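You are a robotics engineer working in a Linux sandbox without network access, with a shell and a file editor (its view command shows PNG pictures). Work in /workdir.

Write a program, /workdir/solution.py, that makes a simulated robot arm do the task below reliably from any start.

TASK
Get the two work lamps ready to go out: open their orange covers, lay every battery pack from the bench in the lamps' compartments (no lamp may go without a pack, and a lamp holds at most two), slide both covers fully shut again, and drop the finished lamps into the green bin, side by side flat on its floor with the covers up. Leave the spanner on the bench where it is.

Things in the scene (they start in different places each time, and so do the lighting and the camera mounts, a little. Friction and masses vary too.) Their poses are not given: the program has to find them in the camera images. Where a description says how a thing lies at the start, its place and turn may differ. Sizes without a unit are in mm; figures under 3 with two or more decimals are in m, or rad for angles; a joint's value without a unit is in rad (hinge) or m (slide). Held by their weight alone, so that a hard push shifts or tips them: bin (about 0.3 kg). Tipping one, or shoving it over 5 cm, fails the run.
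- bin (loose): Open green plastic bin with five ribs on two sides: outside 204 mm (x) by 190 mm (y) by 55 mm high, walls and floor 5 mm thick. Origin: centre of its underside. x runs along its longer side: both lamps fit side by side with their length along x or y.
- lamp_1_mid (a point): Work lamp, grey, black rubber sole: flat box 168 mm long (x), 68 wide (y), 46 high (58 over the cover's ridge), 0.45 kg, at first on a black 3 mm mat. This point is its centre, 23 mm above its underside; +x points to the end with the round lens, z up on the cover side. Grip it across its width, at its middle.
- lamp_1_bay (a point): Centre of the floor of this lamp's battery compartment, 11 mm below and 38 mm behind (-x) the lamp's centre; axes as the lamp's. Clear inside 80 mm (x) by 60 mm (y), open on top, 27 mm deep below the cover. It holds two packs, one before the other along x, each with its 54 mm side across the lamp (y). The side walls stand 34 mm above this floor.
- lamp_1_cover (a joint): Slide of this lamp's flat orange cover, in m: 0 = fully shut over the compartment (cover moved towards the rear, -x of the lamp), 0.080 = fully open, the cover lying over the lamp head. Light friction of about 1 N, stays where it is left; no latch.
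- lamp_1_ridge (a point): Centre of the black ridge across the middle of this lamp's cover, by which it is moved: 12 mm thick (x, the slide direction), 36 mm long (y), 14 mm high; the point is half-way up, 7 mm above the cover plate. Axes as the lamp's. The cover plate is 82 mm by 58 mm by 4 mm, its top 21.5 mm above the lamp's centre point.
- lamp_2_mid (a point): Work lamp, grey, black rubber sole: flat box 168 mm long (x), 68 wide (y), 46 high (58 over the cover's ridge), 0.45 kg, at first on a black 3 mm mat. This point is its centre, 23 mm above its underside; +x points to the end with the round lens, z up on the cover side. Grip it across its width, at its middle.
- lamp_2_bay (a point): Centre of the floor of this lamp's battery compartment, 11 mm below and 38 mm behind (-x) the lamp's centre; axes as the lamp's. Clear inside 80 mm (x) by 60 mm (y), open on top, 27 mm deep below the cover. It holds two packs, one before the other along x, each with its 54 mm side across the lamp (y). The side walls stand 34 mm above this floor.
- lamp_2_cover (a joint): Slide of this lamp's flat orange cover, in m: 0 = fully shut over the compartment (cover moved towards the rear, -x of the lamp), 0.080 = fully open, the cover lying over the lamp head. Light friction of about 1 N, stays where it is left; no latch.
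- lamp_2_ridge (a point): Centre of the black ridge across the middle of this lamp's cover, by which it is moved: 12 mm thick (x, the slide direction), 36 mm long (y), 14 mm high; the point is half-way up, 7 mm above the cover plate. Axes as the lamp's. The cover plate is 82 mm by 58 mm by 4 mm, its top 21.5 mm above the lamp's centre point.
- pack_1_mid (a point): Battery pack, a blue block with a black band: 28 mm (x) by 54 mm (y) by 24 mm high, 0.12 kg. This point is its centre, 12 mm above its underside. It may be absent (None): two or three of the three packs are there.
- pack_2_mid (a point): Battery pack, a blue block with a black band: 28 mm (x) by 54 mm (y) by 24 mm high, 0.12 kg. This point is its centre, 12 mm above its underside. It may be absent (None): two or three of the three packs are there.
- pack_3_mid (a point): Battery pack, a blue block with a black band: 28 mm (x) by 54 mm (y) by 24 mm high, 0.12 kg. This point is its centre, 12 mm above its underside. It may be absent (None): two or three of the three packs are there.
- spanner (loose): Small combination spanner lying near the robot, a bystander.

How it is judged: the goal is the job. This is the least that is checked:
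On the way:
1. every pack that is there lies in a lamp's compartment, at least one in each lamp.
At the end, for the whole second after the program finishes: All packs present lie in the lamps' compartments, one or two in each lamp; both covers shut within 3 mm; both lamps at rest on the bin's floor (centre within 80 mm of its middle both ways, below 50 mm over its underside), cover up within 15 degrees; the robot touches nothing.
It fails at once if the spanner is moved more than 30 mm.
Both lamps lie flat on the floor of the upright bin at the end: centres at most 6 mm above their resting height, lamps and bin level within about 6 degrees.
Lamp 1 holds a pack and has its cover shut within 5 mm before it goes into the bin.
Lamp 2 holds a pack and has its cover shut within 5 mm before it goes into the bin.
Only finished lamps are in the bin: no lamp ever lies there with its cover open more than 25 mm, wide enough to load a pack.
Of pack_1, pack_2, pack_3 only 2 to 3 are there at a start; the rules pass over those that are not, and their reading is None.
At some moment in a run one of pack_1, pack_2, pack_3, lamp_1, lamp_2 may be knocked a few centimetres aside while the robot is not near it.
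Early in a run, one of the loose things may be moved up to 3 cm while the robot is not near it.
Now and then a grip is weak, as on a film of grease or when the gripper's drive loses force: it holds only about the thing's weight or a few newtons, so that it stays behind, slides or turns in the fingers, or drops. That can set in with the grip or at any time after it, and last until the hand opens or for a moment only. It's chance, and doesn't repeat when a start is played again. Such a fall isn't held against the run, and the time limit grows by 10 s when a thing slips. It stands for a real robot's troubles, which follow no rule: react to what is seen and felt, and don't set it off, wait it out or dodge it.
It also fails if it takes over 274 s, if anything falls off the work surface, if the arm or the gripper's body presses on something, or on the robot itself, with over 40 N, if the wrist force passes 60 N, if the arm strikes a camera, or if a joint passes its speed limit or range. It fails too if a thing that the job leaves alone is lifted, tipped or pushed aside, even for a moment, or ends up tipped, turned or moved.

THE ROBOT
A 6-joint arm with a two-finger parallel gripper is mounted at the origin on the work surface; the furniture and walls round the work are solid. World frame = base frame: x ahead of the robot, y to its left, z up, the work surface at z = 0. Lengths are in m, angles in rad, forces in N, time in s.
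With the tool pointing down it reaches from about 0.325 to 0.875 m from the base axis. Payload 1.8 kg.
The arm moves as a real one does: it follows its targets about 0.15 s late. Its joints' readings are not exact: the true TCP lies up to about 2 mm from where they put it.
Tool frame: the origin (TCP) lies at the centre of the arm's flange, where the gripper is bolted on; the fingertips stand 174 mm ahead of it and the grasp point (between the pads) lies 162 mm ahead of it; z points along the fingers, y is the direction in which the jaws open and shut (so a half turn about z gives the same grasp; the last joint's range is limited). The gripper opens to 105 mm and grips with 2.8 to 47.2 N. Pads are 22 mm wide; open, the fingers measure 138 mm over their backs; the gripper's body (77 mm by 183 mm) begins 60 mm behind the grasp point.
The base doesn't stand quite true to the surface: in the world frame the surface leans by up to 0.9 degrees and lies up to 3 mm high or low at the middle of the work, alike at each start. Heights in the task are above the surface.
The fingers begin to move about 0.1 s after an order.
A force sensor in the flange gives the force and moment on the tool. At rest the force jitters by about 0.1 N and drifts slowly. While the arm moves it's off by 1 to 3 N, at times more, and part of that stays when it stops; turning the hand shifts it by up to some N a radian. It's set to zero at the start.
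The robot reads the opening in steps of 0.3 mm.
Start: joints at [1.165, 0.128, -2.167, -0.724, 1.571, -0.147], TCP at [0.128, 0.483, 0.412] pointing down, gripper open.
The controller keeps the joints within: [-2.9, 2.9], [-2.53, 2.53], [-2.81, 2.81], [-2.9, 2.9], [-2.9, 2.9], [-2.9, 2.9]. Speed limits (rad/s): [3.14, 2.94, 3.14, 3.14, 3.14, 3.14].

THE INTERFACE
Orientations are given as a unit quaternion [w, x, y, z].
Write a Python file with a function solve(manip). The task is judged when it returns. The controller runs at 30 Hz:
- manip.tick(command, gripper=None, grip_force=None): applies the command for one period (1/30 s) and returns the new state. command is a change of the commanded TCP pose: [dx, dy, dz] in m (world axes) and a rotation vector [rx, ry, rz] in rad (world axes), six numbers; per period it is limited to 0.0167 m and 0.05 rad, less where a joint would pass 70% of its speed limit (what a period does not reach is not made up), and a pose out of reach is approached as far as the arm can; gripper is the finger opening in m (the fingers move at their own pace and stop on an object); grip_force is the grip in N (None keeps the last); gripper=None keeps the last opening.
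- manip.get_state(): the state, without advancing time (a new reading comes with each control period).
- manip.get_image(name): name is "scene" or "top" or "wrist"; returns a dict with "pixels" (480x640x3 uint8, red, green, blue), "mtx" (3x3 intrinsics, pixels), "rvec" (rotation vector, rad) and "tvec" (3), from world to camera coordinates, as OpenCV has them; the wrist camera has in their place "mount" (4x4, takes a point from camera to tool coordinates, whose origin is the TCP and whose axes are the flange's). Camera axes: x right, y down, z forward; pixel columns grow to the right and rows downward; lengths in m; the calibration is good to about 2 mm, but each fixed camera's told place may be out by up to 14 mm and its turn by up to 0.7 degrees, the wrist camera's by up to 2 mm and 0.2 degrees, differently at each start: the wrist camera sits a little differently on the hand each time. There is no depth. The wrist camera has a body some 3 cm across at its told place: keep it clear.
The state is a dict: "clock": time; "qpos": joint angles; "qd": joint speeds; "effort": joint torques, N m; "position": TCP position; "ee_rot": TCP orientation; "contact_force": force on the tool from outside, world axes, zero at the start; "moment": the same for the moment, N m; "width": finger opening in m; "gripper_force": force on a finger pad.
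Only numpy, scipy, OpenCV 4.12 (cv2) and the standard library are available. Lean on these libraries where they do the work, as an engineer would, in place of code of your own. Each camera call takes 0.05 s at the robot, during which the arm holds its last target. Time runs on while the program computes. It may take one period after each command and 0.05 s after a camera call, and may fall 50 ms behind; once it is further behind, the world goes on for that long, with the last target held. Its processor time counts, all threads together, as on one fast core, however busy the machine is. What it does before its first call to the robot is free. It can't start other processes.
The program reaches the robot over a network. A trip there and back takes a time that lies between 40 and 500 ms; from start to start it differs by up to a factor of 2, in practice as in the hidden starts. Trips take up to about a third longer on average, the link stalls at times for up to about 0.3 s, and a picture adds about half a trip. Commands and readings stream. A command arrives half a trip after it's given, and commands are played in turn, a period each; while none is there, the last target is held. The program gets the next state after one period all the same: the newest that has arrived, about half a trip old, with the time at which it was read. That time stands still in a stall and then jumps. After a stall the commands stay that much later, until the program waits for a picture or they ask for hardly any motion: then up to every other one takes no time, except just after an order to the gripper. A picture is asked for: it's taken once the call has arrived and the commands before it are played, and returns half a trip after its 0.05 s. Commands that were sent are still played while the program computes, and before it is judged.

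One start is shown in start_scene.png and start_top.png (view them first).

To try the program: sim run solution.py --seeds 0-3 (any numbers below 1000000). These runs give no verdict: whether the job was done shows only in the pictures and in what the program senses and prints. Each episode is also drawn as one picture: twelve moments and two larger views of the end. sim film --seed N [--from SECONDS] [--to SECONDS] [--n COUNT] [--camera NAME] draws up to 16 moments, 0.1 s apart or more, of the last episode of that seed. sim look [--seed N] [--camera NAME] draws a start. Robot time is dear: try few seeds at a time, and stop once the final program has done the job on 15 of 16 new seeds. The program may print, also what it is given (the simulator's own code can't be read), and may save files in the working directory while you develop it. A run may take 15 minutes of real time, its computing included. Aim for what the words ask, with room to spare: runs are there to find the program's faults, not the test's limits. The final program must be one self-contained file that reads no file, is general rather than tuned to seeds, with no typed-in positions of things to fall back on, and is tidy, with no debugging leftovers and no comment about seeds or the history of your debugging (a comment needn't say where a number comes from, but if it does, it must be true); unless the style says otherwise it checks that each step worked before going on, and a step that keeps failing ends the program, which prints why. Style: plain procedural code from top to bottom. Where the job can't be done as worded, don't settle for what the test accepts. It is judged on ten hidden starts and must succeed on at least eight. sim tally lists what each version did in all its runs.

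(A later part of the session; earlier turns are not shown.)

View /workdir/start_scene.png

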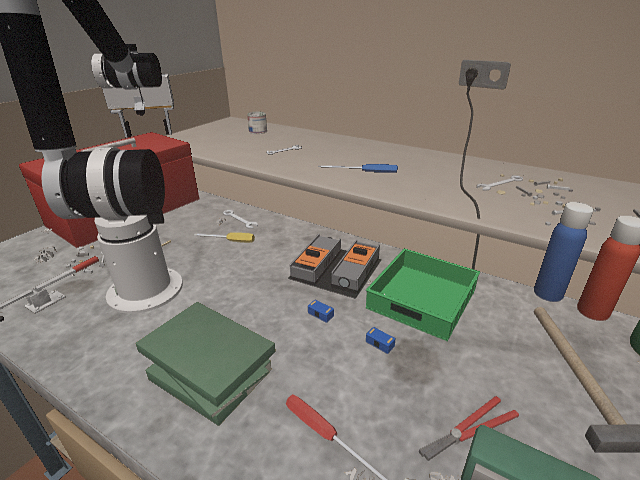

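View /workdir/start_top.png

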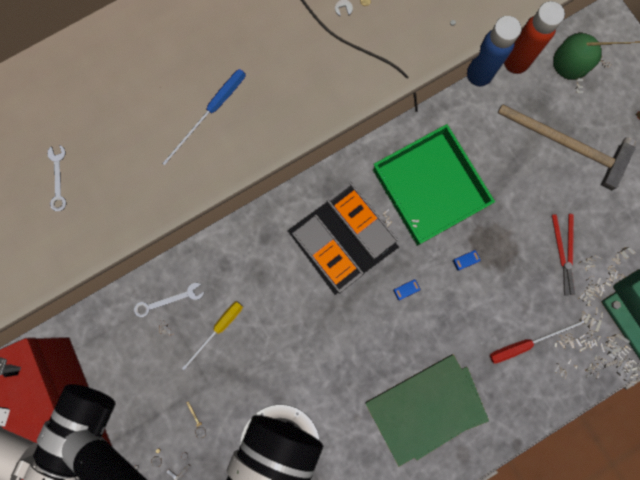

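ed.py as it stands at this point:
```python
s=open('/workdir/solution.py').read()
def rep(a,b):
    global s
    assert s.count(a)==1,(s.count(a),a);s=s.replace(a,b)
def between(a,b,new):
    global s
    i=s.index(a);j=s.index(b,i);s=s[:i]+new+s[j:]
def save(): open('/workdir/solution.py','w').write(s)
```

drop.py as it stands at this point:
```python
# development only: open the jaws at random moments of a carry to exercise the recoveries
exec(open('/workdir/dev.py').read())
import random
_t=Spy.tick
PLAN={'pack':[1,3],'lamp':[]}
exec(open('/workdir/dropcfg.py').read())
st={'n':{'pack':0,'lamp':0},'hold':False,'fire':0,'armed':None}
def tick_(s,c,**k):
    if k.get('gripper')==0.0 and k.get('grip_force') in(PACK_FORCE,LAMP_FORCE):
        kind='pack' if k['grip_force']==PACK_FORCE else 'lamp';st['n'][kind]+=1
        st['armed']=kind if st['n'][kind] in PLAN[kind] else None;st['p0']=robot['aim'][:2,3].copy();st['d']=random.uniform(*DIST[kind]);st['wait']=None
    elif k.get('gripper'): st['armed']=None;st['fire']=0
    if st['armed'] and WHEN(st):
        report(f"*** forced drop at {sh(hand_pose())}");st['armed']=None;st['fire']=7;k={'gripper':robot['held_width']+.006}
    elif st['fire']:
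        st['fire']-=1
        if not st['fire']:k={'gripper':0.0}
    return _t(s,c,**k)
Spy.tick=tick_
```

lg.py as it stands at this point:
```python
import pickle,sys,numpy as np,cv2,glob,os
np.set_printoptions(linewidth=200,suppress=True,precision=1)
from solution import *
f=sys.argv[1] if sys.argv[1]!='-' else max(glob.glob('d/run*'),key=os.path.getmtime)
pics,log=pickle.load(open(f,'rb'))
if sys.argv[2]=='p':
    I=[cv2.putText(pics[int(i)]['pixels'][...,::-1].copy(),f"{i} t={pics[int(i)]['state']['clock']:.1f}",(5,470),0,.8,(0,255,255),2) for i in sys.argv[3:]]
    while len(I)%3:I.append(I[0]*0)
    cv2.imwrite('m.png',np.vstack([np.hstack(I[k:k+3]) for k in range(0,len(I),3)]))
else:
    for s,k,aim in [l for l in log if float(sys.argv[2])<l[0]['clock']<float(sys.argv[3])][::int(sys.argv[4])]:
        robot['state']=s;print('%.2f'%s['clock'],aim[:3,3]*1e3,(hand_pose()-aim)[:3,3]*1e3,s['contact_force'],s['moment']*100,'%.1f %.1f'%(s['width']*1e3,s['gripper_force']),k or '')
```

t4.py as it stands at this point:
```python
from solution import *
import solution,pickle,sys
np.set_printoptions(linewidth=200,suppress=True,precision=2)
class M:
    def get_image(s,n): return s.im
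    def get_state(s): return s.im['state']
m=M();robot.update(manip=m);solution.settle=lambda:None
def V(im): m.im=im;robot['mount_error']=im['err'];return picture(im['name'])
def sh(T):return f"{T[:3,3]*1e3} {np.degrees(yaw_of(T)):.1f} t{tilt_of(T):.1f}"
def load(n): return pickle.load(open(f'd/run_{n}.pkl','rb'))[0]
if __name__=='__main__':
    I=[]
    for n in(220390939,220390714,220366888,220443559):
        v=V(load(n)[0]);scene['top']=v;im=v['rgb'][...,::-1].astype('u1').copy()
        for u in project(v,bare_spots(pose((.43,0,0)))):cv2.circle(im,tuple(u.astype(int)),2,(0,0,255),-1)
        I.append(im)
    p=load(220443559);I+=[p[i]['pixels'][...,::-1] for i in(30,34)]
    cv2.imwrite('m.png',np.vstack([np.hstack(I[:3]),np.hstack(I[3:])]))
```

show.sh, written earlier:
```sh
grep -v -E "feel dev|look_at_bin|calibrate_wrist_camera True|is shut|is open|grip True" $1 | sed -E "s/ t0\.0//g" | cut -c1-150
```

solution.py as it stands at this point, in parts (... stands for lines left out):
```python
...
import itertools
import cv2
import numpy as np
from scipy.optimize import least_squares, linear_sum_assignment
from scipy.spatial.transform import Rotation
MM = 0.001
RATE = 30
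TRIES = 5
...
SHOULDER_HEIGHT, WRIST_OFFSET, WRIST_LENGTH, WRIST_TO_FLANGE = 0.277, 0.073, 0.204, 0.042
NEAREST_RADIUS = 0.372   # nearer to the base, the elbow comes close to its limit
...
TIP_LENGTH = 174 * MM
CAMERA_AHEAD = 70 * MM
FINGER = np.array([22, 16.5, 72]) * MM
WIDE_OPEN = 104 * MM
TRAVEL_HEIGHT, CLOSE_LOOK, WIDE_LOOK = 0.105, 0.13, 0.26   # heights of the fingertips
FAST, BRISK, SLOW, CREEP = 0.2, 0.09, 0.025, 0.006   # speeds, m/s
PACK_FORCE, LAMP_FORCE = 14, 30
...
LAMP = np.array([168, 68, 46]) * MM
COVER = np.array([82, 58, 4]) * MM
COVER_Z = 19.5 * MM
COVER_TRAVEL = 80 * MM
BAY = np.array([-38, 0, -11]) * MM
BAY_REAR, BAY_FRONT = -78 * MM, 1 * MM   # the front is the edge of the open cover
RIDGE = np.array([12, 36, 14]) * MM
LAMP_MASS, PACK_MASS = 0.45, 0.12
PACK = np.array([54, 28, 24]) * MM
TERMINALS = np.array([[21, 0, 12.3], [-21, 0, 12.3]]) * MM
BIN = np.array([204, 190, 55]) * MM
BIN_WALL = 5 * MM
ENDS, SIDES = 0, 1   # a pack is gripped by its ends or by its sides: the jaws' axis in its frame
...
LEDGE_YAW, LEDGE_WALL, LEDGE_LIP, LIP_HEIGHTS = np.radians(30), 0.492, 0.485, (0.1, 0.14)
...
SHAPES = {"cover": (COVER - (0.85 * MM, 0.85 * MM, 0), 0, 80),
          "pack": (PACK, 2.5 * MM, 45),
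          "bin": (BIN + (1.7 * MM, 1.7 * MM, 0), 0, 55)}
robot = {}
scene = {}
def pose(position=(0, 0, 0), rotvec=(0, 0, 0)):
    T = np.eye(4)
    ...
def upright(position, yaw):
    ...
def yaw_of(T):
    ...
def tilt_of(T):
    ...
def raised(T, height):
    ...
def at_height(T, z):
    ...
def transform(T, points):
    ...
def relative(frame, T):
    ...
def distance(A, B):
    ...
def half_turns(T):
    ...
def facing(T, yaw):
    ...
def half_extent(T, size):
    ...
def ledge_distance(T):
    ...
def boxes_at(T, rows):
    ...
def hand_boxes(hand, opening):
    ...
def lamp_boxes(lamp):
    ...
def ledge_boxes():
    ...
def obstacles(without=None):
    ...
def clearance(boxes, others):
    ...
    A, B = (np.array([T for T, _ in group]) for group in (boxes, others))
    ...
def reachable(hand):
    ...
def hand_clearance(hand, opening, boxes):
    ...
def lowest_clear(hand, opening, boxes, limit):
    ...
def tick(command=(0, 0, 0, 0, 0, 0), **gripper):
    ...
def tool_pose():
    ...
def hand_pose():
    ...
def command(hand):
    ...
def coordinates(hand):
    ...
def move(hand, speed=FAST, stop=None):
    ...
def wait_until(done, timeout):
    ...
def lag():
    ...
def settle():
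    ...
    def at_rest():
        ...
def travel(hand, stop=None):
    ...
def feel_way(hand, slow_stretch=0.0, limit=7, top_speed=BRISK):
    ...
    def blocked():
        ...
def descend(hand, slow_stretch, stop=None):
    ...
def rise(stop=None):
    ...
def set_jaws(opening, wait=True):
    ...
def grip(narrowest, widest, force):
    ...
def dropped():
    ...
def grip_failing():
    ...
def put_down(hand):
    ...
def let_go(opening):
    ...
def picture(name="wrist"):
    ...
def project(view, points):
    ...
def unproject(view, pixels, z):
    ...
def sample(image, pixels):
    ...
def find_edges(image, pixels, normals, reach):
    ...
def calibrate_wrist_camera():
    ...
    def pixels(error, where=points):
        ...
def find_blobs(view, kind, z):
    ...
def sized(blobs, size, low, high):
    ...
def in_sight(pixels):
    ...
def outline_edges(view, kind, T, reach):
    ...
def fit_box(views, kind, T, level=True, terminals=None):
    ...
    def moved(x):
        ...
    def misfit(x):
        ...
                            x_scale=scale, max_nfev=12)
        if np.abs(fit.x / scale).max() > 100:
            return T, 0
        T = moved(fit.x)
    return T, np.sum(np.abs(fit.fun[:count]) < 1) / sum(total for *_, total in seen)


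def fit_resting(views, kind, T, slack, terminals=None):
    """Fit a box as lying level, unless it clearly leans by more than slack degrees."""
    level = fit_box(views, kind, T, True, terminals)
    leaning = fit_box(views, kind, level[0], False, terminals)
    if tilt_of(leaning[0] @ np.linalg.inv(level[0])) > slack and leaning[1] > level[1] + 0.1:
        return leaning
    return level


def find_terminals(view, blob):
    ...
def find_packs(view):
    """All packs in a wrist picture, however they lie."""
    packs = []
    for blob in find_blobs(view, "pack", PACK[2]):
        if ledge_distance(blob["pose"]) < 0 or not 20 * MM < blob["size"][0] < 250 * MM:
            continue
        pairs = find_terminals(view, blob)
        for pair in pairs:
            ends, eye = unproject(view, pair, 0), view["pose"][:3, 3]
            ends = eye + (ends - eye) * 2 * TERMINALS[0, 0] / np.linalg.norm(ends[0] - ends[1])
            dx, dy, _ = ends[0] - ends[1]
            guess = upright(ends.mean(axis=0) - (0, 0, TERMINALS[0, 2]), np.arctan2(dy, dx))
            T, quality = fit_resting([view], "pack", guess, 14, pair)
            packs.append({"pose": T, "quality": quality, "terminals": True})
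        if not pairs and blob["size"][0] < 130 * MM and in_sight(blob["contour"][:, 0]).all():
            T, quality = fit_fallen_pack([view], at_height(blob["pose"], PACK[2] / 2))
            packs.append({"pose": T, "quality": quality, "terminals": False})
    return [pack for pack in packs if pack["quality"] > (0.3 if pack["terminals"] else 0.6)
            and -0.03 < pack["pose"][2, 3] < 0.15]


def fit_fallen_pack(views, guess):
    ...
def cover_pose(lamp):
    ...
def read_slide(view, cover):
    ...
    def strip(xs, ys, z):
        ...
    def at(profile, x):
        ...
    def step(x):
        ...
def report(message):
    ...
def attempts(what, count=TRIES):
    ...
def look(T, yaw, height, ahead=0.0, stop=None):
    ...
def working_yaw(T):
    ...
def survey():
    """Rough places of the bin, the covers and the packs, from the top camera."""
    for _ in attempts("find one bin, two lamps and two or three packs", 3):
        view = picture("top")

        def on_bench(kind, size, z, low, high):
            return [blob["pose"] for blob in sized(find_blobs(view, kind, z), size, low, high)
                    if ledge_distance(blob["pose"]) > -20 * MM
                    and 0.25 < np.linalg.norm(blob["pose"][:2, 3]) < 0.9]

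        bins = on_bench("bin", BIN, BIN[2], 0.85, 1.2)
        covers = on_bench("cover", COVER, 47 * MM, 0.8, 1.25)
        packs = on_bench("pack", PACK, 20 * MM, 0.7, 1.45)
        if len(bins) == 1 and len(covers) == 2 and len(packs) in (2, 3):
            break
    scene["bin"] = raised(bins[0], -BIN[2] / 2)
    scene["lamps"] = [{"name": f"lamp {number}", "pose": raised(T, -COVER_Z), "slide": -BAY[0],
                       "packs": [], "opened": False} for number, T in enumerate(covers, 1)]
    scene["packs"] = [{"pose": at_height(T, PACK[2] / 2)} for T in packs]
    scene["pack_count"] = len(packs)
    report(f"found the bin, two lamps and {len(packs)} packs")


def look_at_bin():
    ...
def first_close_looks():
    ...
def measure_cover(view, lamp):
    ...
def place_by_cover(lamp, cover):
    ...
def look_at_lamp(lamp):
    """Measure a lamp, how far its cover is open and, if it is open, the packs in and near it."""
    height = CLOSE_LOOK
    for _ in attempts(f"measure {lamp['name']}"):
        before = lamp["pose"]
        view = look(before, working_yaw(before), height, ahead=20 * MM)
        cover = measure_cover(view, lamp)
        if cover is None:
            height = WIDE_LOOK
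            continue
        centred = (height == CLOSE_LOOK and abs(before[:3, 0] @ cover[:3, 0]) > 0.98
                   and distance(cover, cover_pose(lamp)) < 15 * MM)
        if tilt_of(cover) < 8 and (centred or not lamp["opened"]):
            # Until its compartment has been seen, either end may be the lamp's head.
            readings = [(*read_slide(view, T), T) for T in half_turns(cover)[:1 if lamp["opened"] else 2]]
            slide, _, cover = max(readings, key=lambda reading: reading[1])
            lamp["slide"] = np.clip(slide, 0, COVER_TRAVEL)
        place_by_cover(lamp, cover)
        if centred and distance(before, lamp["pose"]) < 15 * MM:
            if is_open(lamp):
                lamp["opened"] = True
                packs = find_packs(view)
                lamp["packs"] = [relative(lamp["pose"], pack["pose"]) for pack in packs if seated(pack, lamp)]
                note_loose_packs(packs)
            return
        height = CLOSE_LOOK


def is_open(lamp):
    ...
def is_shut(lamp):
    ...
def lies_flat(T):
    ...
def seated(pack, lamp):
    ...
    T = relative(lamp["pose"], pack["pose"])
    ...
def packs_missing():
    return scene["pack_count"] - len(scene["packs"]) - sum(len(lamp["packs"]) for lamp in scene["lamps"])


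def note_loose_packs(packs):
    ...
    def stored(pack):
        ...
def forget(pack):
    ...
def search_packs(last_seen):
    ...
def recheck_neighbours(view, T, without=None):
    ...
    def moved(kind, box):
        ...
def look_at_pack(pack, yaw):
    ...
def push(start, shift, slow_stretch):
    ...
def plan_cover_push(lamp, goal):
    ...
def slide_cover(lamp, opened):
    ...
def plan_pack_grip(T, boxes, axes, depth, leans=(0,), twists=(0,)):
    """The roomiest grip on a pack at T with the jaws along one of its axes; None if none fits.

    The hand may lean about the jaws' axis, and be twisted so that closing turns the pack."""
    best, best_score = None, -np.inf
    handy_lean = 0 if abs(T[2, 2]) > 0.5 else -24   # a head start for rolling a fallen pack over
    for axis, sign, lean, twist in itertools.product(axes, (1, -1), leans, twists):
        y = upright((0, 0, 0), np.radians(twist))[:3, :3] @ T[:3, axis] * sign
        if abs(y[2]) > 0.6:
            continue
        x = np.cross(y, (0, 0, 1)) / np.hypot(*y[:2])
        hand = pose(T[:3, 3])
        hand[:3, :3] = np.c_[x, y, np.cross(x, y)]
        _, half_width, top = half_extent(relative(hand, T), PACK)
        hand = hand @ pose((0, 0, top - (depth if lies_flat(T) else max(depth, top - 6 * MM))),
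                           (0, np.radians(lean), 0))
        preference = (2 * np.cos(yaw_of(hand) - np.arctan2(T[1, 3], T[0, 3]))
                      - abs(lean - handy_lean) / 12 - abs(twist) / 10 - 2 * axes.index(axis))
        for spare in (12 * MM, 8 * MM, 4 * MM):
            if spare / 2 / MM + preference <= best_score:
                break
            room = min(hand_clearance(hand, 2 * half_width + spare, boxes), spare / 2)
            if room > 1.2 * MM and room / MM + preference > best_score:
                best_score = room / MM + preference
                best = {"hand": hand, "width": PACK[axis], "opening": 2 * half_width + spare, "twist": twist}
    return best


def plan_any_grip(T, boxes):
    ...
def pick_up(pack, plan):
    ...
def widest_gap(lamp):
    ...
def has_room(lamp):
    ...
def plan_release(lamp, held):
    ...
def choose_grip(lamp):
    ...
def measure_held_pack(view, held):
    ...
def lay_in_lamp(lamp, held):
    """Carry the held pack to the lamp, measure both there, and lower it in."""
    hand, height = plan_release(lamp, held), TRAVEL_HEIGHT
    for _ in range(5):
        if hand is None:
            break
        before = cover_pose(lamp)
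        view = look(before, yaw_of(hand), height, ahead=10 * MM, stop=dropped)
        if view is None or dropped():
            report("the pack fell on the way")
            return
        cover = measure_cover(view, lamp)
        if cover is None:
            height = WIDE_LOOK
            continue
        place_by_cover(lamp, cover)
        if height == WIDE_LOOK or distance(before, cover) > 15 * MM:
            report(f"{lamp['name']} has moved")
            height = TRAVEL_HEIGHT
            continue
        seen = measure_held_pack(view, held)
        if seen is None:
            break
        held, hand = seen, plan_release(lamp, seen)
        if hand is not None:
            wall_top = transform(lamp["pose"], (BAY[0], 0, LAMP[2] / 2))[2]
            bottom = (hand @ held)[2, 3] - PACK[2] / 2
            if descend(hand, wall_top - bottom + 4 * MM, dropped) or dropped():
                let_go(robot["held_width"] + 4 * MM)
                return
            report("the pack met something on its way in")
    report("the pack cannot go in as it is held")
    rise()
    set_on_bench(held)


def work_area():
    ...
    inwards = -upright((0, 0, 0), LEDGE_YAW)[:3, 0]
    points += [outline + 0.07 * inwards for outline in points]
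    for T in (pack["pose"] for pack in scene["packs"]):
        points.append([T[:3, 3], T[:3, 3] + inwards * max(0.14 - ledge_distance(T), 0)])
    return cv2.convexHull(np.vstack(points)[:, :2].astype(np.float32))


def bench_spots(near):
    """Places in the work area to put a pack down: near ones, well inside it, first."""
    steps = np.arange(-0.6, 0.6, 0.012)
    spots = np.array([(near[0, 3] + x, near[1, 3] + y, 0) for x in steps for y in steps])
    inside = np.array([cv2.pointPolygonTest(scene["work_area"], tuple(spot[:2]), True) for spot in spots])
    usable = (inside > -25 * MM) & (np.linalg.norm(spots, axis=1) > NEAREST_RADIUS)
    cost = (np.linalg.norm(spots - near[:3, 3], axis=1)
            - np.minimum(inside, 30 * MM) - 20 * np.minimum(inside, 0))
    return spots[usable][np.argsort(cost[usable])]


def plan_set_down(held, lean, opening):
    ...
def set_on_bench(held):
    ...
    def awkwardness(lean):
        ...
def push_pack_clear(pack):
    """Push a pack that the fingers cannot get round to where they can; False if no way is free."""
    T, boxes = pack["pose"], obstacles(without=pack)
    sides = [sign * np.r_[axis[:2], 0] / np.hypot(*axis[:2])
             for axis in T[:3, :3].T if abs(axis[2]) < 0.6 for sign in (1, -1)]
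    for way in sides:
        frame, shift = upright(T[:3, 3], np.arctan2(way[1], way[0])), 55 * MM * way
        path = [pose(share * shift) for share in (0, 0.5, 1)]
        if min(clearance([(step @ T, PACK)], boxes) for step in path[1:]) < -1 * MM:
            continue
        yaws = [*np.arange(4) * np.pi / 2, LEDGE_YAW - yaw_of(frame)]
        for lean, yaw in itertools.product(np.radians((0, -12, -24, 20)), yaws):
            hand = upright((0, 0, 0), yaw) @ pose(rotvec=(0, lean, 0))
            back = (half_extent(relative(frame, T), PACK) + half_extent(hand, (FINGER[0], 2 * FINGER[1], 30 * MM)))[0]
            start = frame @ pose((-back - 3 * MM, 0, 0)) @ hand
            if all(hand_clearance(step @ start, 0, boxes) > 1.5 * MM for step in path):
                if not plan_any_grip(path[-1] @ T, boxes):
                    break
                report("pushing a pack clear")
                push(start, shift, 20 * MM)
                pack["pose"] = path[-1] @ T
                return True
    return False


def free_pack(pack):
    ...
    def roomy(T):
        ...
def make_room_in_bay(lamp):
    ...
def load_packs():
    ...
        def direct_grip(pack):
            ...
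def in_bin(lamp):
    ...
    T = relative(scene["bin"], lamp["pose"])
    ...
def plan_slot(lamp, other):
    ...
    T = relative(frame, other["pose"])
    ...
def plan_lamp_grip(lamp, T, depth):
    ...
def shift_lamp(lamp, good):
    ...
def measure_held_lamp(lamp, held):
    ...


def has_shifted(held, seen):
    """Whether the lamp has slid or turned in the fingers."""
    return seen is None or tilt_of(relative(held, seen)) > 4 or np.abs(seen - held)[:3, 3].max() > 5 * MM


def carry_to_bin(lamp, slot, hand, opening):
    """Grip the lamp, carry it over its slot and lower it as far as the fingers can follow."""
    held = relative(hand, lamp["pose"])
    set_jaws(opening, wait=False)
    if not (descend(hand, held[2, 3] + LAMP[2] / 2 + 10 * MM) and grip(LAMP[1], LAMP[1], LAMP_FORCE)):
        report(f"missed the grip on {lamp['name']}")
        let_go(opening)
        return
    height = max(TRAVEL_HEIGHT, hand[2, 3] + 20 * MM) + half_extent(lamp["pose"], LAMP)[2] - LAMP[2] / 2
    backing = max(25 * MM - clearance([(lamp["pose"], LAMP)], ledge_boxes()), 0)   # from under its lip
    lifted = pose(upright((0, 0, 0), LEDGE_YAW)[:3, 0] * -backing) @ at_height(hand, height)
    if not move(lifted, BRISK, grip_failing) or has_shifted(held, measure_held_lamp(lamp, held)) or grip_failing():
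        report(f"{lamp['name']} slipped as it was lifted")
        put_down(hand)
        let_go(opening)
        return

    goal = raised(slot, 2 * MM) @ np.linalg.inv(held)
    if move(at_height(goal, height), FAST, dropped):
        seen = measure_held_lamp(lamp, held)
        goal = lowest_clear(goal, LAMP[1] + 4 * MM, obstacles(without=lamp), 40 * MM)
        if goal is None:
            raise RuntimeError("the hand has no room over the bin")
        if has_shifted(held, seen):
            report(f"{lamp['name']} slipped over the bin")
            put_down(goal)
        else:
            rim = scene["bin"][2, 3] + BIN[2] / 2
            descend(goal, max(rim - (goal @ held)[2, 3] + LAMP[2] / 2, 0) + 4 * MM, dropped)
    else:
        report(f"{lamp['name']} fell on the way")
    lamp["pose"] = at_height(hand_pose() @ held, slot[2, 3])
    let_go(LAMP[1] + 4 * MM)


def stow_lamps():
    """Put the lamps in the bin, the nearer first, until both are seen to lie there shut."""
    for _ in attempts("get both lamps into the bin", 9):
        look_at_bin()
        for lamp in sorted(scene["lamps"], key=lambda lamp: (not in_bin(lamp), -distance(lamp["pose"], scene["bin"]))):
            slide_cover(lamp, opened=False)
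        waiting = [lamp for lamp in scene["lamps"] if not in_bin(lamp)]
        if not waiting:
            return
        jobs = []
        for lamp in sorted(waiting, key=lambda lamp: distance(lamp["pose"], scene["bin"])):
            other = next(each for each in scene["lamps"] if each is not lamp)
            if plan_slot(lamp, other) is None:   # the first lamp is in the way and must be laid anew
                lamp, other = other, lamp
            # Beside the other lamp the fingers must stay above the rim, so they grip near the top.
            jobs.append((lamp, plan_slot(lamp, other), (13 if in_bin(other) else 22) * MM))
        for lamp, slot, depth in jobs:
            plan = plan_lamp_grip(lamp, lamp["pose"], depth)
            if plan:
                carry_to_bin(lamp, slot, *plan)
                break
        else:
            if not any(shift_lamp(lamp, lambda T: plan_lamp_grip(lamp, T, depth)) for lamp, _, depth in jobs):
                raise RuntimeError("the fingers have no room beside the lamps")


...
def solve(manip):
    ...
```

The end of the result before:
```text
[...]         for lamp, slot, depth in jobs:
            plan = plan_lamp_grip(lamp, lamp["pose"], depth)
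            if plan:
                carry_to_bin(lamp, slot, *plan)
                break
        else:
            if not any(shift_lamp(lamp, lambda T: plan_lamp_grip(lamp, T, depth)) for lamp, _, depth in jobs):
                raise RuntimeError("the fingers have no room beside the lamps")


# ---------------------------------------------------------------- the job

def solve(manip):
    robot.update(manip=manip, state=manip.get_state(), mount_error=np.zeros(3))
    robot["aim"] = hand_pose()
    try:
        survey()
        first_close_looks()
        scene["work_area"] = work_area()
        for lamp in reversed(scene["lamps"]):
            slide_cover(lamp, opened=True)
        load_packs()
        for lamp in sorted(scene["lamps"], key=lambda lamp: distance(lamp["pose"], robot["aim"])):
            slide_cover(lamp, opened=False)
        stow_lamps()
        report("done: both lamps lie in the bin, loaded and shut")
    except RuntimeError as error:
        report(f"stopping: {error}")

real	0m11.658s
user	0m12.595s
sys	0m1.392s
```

```bash
cd /workdir; python3 - <<'E'
import sys;sys.path.insert(0,'/workdir')
from ed import *
rep('> slack and leaning[1] > level[1] + 0.1:','> slack and leaning[1] > max(level[1] + 0.1, sure):')
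rep('def fit_resting(views, kind, T, slack, terminals=None):','def fit_resting(views, kind, T, slack, terminals=None, sure=0.0):')
rep('guess, 14, pair)','guess, 14, pair, sure=0.82)')
rep('''unless it clearly leans by more than slack degrees."""''','''unless a lean of over `slack` degrees fits clearly better."""''')
save()
E
cat > dropcfg.py <<'E'
PLAN={'pack':[],'lamp':[1,3]}
DIST={'pack':(.0,.06),'lamp':(.03,.17)}
def WHEN(st):
    p=robot['aim'];return p[2,3]>.09 and np.linalg.norm(p[:2,3]-st['p0'])>st['d']
def TEST(manip):
    robot.update(manip=manip, state=manip.get_state(), mount_error=np.zeros(3));robot["aim"] = hand_pose()
    try: survey();first_close_looks();scene["work_area"] = work_area();stow_lamps();report('done')
    except RuntimeError as e: report(f'stopping {e}')
E
time sim run drop.py --seeds 6-9 > o5.txt; sh show.sh o5.txt | awk '/forced|^seed/{p=1} /found the bin/{p=0} p'
```

```text
seed 6: ran (41.72 s, 0.48 s of it while the program computed)
  peaks (forces smoothed over 0.04 s; joint_speed as a share of its limit): {'wrist_N': 6.61, 'joint_speed': 0.44}
  printed:
      33.5 s  *** forced drop at [ 495.2 -258.9  105.1] y36.1 t0.1
      34.1 s  lamp 1 fell on the way
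      40.3 s  stopping could not measure lamp 1 in 5 tries
    /workdir/d/run_221373406.pkl
    q [-0.76, -0.2, -2.62, -1.45, 1.57, -1.41] [1.17, 0.87, -1.67, -0.62, 1.57, -0.15]
seed 7: ran (76.49 s, 0.43 s of it while the program computed)
  peaks (forces smoothed over 0.04 s; joint_speed as a share of its limit): {'wrist_N': 7.61, 'joint_speed': 0.38}
  printed:
      35.8 s  *** forced drop at [ 484.6 -197.2  109.9] y28.6 t0.5
      36.3 s  lamp 2 fell on the way
      41.4 s      [15] look_at_lamp lamp 2 [ 517.1 -255.5   22.3] y-141.0 s=0.8 []
      43.2 s      [16] look_at_lamp lamp 1 [427.  -81.9  26.1] y28.7 s=1.5 []
      49.5 s      [17] measure_held_lamp [ 0.2  0.1 -2.8] y-180.0 t0.2 exp [-0.  0. -1.] y-180.0
      51.2 s      [18] measure_held_lamp [ 0.2  0.2 -3.2] y-179.9 t0.3 exp [-0.  0. -1.] y-180.0
      58.3 s      [20] look_at_lamp lamp 2 [ 585.4 -440.9   26.3] y-149.2 s=0.8 []
      61.0 s      [21] look_at_lamp lamp 1 [427.2 -81.9  25.8] y28.7 s=1.2 []
      66.0 s      [22] measure_held_lamp [ -2.1   0.2 -11.5] y-0.1 t1.1 exp [ -0.   0. -10.] y0.0
      66.7 s  *** forced drop at [ 444.  -118.4  108.5] y29.1 t0.4
      67.2 s  lamp 1 fell on the way
      70.7 s      [24] look_at_lamp lamp 2 [ 585.4 -440.6   25.9] y-149.3 s=0.8 []
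      75.1 s  stopping could not measure lamp 1 in 5 tries
    /workdir/d/run_221390484.pkl
    q [-0.81, -0.2, -2.66, -1.69, 1.57, -1.37] [1.17, 0.98, -1.48, -0.61, 1.57, -0.15]
seed 8: ran (86.6 s, 0.7 s of it while the program computed)
  peaks (forces smoothed over 0.04 s; joint_speed as a share of its limit): {'wrist_N': 6.53, 'joint_speed': 0.36}
  printed:
seed 9: ran (103.43 s, 0.68 s of it while the program computed)
  peaks (forces smoothed over 0.04 s; joint_speed as a share of its limit): {'wrist_N': 13.51, 'joint_speed': 0.36}
  printed:
      33.0 s  *** forced drop at [ 518.7 -250.1  104.9] y26.7 t0.1
      34.1 s      [12] measure_held_lamp None exp [ 0.  0. -1.] y-0.0
      34.1 s  lamp 1 slipped over the bin
      39.4 s      [15] look_at_lamp lamp 1 [ 461.4 -131.    27.5] y31.2 s=0.5 []
      43.0 s      [17] look_at_lamp lamp 2 [ 535.  -341.4   25.6] y-163.5 s=0.0 []
      48.9 s      [18] measure_held_lamp [-1.4 -0.  -6. ] y-0.0 t0.5 exp [ 0.  0. -1.] y0.0
      50.0 s      [19] measure_held_lamp [-1.5  0.  -6. ] y-0.0 t0.3 exp [ 0.  0. -1.] y0.0
      50.0 s  lamp 1 slipped over the bin
      56.1 s      [21] look_at_lamp lamp 1 [444.7 -95.8  27.3] y34.1 s=0.5 []
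      58.1 s      [22] look_at_lamp lamp 2 [ 535.  -341.7   25.6] y-163.5 s=0.0 []
      63.5 s      [23] measure_held_lamp [  1.    0.  -11.9] y-180.0 t0.5 exp [  0.   0. -10.] y-180.0
      64.0 s  *** forced drop at [ 531.9 -324.7  105.6] y18.2 t0.1
      64.6 s  lamp 2 fell on the way
      68.7 s      [25] look_at_lamp lamp 1 [442.8 -91.8  27.3] y32.7 s=0.8 []
      71.5 s      [27] look_at_lamp lamp 2 [ 520.8 -245.6   25. ] y-151.5 s=0.5 []
      71.5 s  moving lamp 2 aside
      80.5 s      [29] look_at_lamp lamp 1 [442.8 -91.9  27.3] y32.8 s=0.8 []
      82.2 s      [30] look_at_lamp lamp 2 [ 531.8 -264.7   25.7] y-151.7 s=1.5 []
      87.7 s      [31] measure_held_lamp [  0.9   0.1 -11.9] y180.0 t0.3 exp [ -0.   0. -10.] y-180.0
      89.2 s      [32] measure_held_lamp [  0.9   0.1 -11.9] y180.0 t0.2 exp [ -0.   0. -10.] y-180.0
      95.3 s      [34] look_at_lamp lamp 2 [ 489.  -150.8   27.9] y-147.4 s=2.0 []
     100.5 s      [35] look_at_lamp lamp 2 [ 488.8 -149.9   27.3] y-147.1 s=0.0 []
     102.0 s      [36] look_at_lamp lamp 1 [443.2 -91.1  27.2] y33.0 s=0.5 []
     102.0 s  done
    /workdir/d/run_221407472.pkl
    q [-0.75, -0.2, -2.55, -1.63, 1.57, -1.26] [1.17, 0.9, -1.58, -0.72, 1.57, -0.15]
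seed 6 drawn, picture: /workdir/pics/film_29_6.png
seed 7 drawn, picture: /workdir/pics/film_29_7.png
seed 8 drawn, picture: /workdir/pics/film_29_8.png
seed 9 drawn, picture: /workdir/pics/film_29_9.png
4 run

real	1m1.223s
user	0m0.026s
sys	0m0.004s
```

```bash
cd /workdir; python3 lg.py d/run_221373406.pkl p -6 -5 -1; cp m.png m2.png;  python3 lg.py d/run_221390484.pkl p -7 -5 -1; python3 -c "
import cv2,numpy as np;cv2.imwrite('m.png',np.vstack([cv2.imread('m2.png'),cv2.imread('m.png'),cv2.resize(np.hstack([cv2.imread('pics/film_29_6.png')[450:675,600:],cv2.imread('pics/film_29_7.png')[450:675,600:]]),(1920,360))]))"; sed -n '/^seed 8/,/^seed 9/p' o5.txt | grep -v "feel dev"| tail -32 | cut -c1-140
```

View /workdir/m.png

```text
      40.2 s  lamp 2 is shut
      41.9 s      [15] look_at_lamp lamp 1 [ 528.2 -301.8   24.5] y25.4 t0.0 s=0.5 []
      41.9 s  lamp 1 is shut
      46.0 s      [15] grip True w68.0 f30.0
      47.6 s      [16] measure_held_lamp [-1.1 -0.3 -1.8] y-0.2 t1.2 exp [ 0.  0. -1.] y0.0 t0.0
      49.3 s      [17] measure_held_lamp [-1.2 -0.1 -1.7] y-0.2 t0.8 exp [ 0.  0. -1.] y0.0 t0.0
      54.9 s      [18] look_at_bin [ 481.6 -134.6   26.4] y28.8 t0.0
      56.9 s      [19] look_at_lamp lamp 1 [ 464.8 -105.    26.7] y28.7 t0.0 s=0.8 []
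      56.9 s  lamp 1 is shut
      59.0 s      [20] look_at_lamp lamp 2 [ 599.3 -378.9   24.3] y-152.8 t0.0 s=0.8 []
      59.0 s  lamp 2 is shut
      63.2 s      [20] grip True w67.7 f22.5
      63.2 s  lamp 2 slipped as it was lifted
      66.6 s      [21] look_at_bin [ 481.3 -134.4   26.1] y28.8 t0.0
      68.3 s      [22] look_at_lamp lamp 1 [ 465.  -104.8   26.6] y28.7 t0.0 s=0.5 []
      68.3 s  lamp 1 is shut
      70.4 s      [23] look_at_lamp lamp 2 [ 599.  -379.    23.8] y-152.8 t0.0 s=0.2 []
      70.4 s  lamp 2 is shut
      74.4 s      [23] grip True w67.7 f30.0
      75.9 s      [24] measure_held_lamp [  1.3  -0.1 -11. ] y-179.9 t0.8 exp [  0.   0. -10.] y-180.0 t0.0
      77.7 s      [25] measure_held_lamp [  1.3  -0.1 -11. ] y-179.9 t0.9 exp [  0.   0. -10.] y-180.0 t0.0
      82.2 s      [26] look_at_bin [ 481.4 -134.7   26.1] y28.8 t0.0
      83.8 s      [27] look_at_lamp lamp 2 [ 510.8 -177.3   26.6] y-153.6 t0.0 s=0.5 []
      83.8 s  lamp 2 is shut
      85.1 s      [28] look_at_lamp lamp 1 [ 465.  -104.6   26.6] y28.7 t0.0 s=0.5 []
      85.1 s  lamp 1 is shut
      85.1 s  done
    /workdir/d/run_221397623.pkl
    q [-0.78, -0.2, -2.54, -1.57, 1.57, -1.32] [1.17, 0.93, -1.51, -0.72, 1.57, -0.15]
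seed 9: ran (103.43 s, 0.68 s of it while the program computed)
seed 8 drawn, picture: /workdir/pics/film_29_8.png
seed 9 drawn, picture: /workdir/pics/film_29_9.png
```

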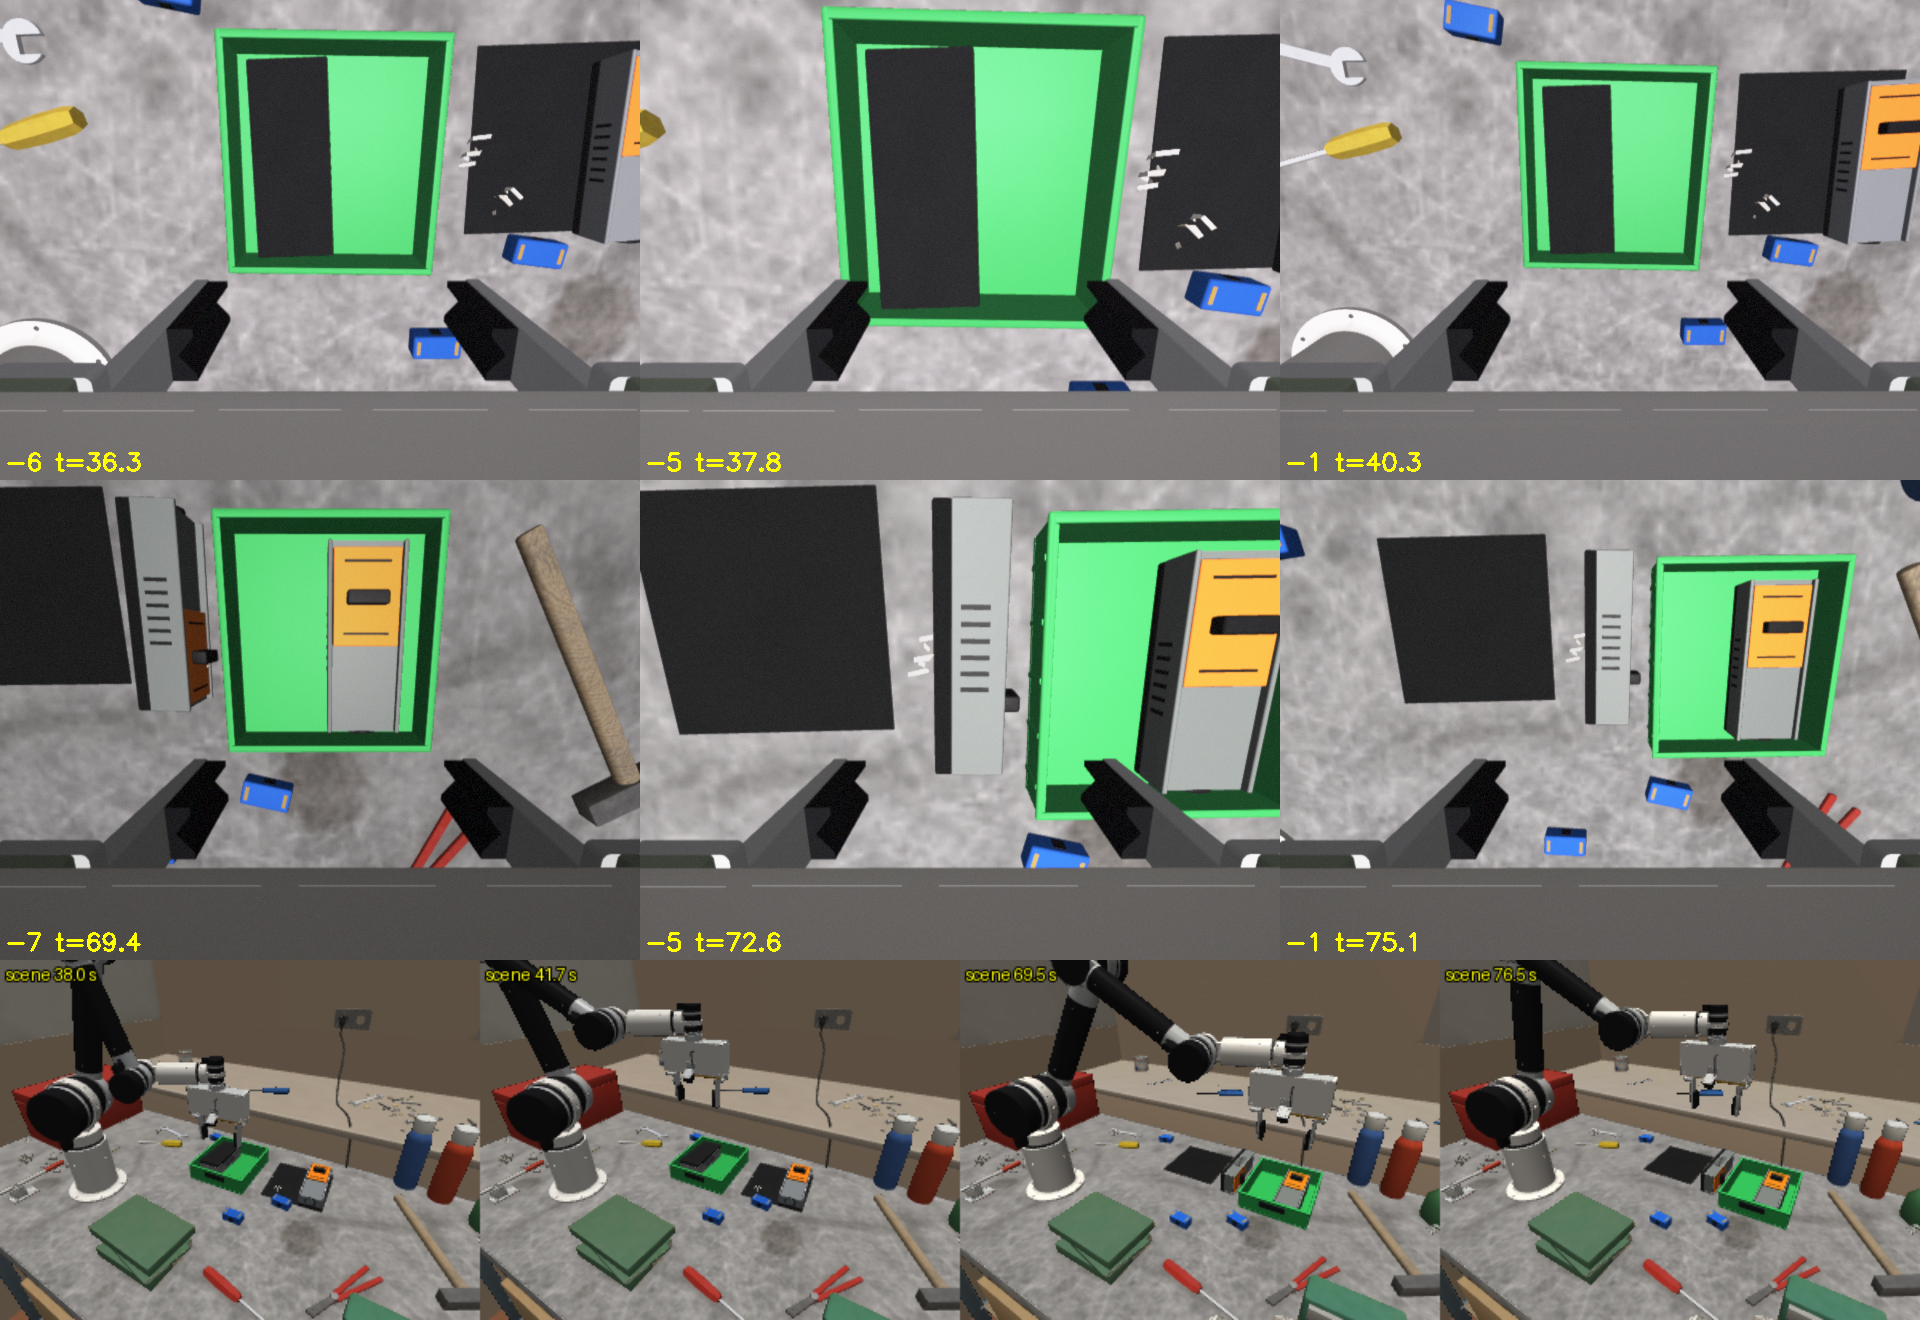

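```bash
cd /workdir; python3 - <<'E'
import sys;sys.path.insert(0,'/workdir')
from ed import *
rep('''        hand = hand @ pose((0, 0, top - (depth if lies_flat(T) else max(depth, top - 6 * MM))),
                           (0, np.radians(lean), 0))
''','''        height = top - (depth if lies_flat(T) else max(depth, top - 6 * MM))
        hand = hand @ pose((0, 0, height + 0.4 * FINGER[0] * abs(np.sin(np.radians(lean)))), (0, np.radians(lean), 0))
''')
rep('''            if descend(hand, wall_top - bottom + 4 * MM, dropped) or dropped():
''','''            descend(hand, wall_top - bottom + 4 * MM, dropped)
            if dropped() or hand_pose()[2, 3] < hand[2, 3] + 6 * MM:
''')
rep('''    for way in sides:
''','''    for way in sorted(sides, key=lambda way: -depth_in_work_area(T[:3, 3] + 55 * MM * way)):
''')
rep('''def bench_spots(''','''def depth_in_work_area(point):
    return cv2.pointPolygonTest(scene["work_area"], tuple(point[:2]), True)


def bench_spots(''')
rep('cv2.pointPolygonTest(scene["work_area"], tuple(spot[:2]), True)','depth_in_work_area(spot)')
between('''    goal = raised(slot, 2 * MM) @ np.linalg.inv(held)''','def stow_lamps','''    if move(at_height(slot @ np.linalg.inv(held), height), FAST, dropped):
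        lower_into_bin(lamp, slot, held)
    else:
        report(f"{lamp['name']} fell on the way")
    lamp["pose"] = at_height(hand_pose() @ held, slot[2, 3])
    let_go(LAMP[1] + 4 * MM)


''')
rep('''def carry_to_bin(lamp, slot, hand, opening):
    """Grip the lamp, carry it over its slot and lower it as far as the fingers can follow."""''','''def lower_into_bin(lamp, slot, held):
    """Lower the held lamp to its slot, or as far as the fingers can follow it."""
    seen = measure_held_lamp(lamp, held)
    if seen is not None:
        held = at_height(held, seen[2, 3])
    goal = raised(slot, 2 * MM) @ np.linalg.inv(held)
    goal = lowest_clear(goal, LAMP[1] + 4 * MM, obstacles(without=lamp), 40 * MM)
    if goal is None:
        raise RuntimeError("the hand has no room over the bin")
    if has_shifted(held, seen):
        report(f"{lamp['name']} slipped over the bin")
        put_down(goal)
    else:
        rim = scene["bin"][2, 3] + BIN[2] / 2
        descend(goal, max(rim - (goal @ held)[2, 3] + LAMP[2] / 2, 0) + 4 * MM, dropped)


def carry_to_bin(lamp, slot, hand, opening):
    """Grip the lamp, check that it hangs true, and take it to its slot."""''')
rep('''attempts(f"measure {lamp['name']}")''','''attempts(f"see {lamp['name']} with its cover up")''')
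save()
E
cat > t9.py <<'E'
from t4 import *
import glob,time,collections
solution.report=lambda m:None
base=load(220241976)[0];robot['state']=base['state'];robot['mount_error']=np.zeros(3)
out=[]
for i in [*range(1,7),*range(8,24)]:
    m.im=dict(base,pixels=cv2.imread(f'pics/look_{i}.png')[...,::-1].copy())
    try: survey();out.append(scene['pack_count'])
    except RuntimeError as e: out.append('X')
print(out)
rng=np.random.default_rng(0);C=collections.Counter();tmax=0
solution.push=lambda *a:None
for f in sorted(glob.glob('d/run_*'))[-14:]:
    pics,log=pickle.load(open(f,'rb'));m.im=pics[0];survey()
    v=V(pics[2]);b=sized(find_blobs(v,'bin',.055),BIN,.8,1.2)[0]['pose'];d=pose((*(b-scene['bin'])[:2,3],0));scene['bin']=d@scene['bin']
    for k,l in enumerate(sorted(scene['lamps'],key=lambda l:-l['pose'][1,3])):
        c=facing(d@cover_pose(l),.5+np.pi*k);l['slide']=.013;place_by_cover(l,c);l['slide']=.08
    for p in scene['packs']:p['pose']=d@p['pose']
    scene['work_area']=work_area()
    for p in scene['packs']:
        T0=p['pose'];B=obstacles(without=p)
        for k in range(12):
            a=rng.uniform(0,6.28);L=rng.uniform(0,.07)*(k>0);w=rng.normal(0,.4)*(k>0);T=T0
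            for s in np.linspace(0,1,15):
                N=pose(s*L*np.array([np.cos(a),np.sin(a),0]))@T0@pose(rotvec=(0,0,s*w))
                if clearance([(N,PACK)],B)<0:break
                T=N
            p['pose']=T;t=time.time();pl=plan_any_grip(T,B)
            r='twist' if pl and pl['twist'] else 'grip' if pl else 'push' if push_pack_clear(p) else 'none'
            tmax=max(tmax,time.time()-t);C[r,k>0]+=1
            if r=='none' or (k==0 and r!='grip'):print(r,k,sh(T),'ledge %.3f bin %.3f lamp %.3f'%(ledge_distance(T),clearance([(T,PACK)],[(scene['bin'],BIN)]),clearance([(T,PACK)],[(l['pose'],LAMP) for l in scene['lamps']])))
        p['pose']=T0
print(C,tmax)
E
python3 t9.py
```

```text
[2, 3, 2, 2, 2, 3, 3, 2, 2, 2, 3, 2, 3, 2, 2, 3, 3, 2, 3, 2, 3, 2]
none 7 [467.59  48.06  12.  ] 129.2 t0.0 ledge 0.063 bin 0.005 lamp 0.243
twist 0 [475.89  94.3   12.  ] 137.5 t0.0 ledge 0.033 bin 0.023 lamp 0.276
none 1 [484.56  59.4   12.  ] 127.7 t0.0 ledge 0.043 bin 0.001 lamp 0.244
none 2 [480.41  79.19  12.  ] -168.7 t0.0 ledge 0.036 bin 0.025 lamp 0.274
none 6 [496.98  49.97  12.  ] 154.5 t0.0 ledge 0.037 bin 0.002 lamp 0.227
none 1 [485.28  10.49  12.  ] 90.6 t0.0 ledge 0.066 bin 0.002 lamp 0.268
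none 7 [515.06  32.9   12.  ] 81.9 t0.0 ledge 0.029 bin 0.010 lamp 0.275
twist 0 [456.01  94.47  12.  ] 145.2 t0.0 ledge 0.050 bin 0.075 lamp 0.304
none 4 [490.63  93.11  12.  ] 110.8 t0.0 ledge 0.021 bin 0.047 lamp 0.273
none 9 [503.34  57.22  12.  ] 148.6 t0.0 ledge 0.027 bin 0.012 lamp 0.214
Counter({('grip', True): 333, ('grip', False): 32, ('twist', True): 29, ('none', True): 8, ('push', True): 4, ('twist', False): 2}) 0.12463068962097168
```

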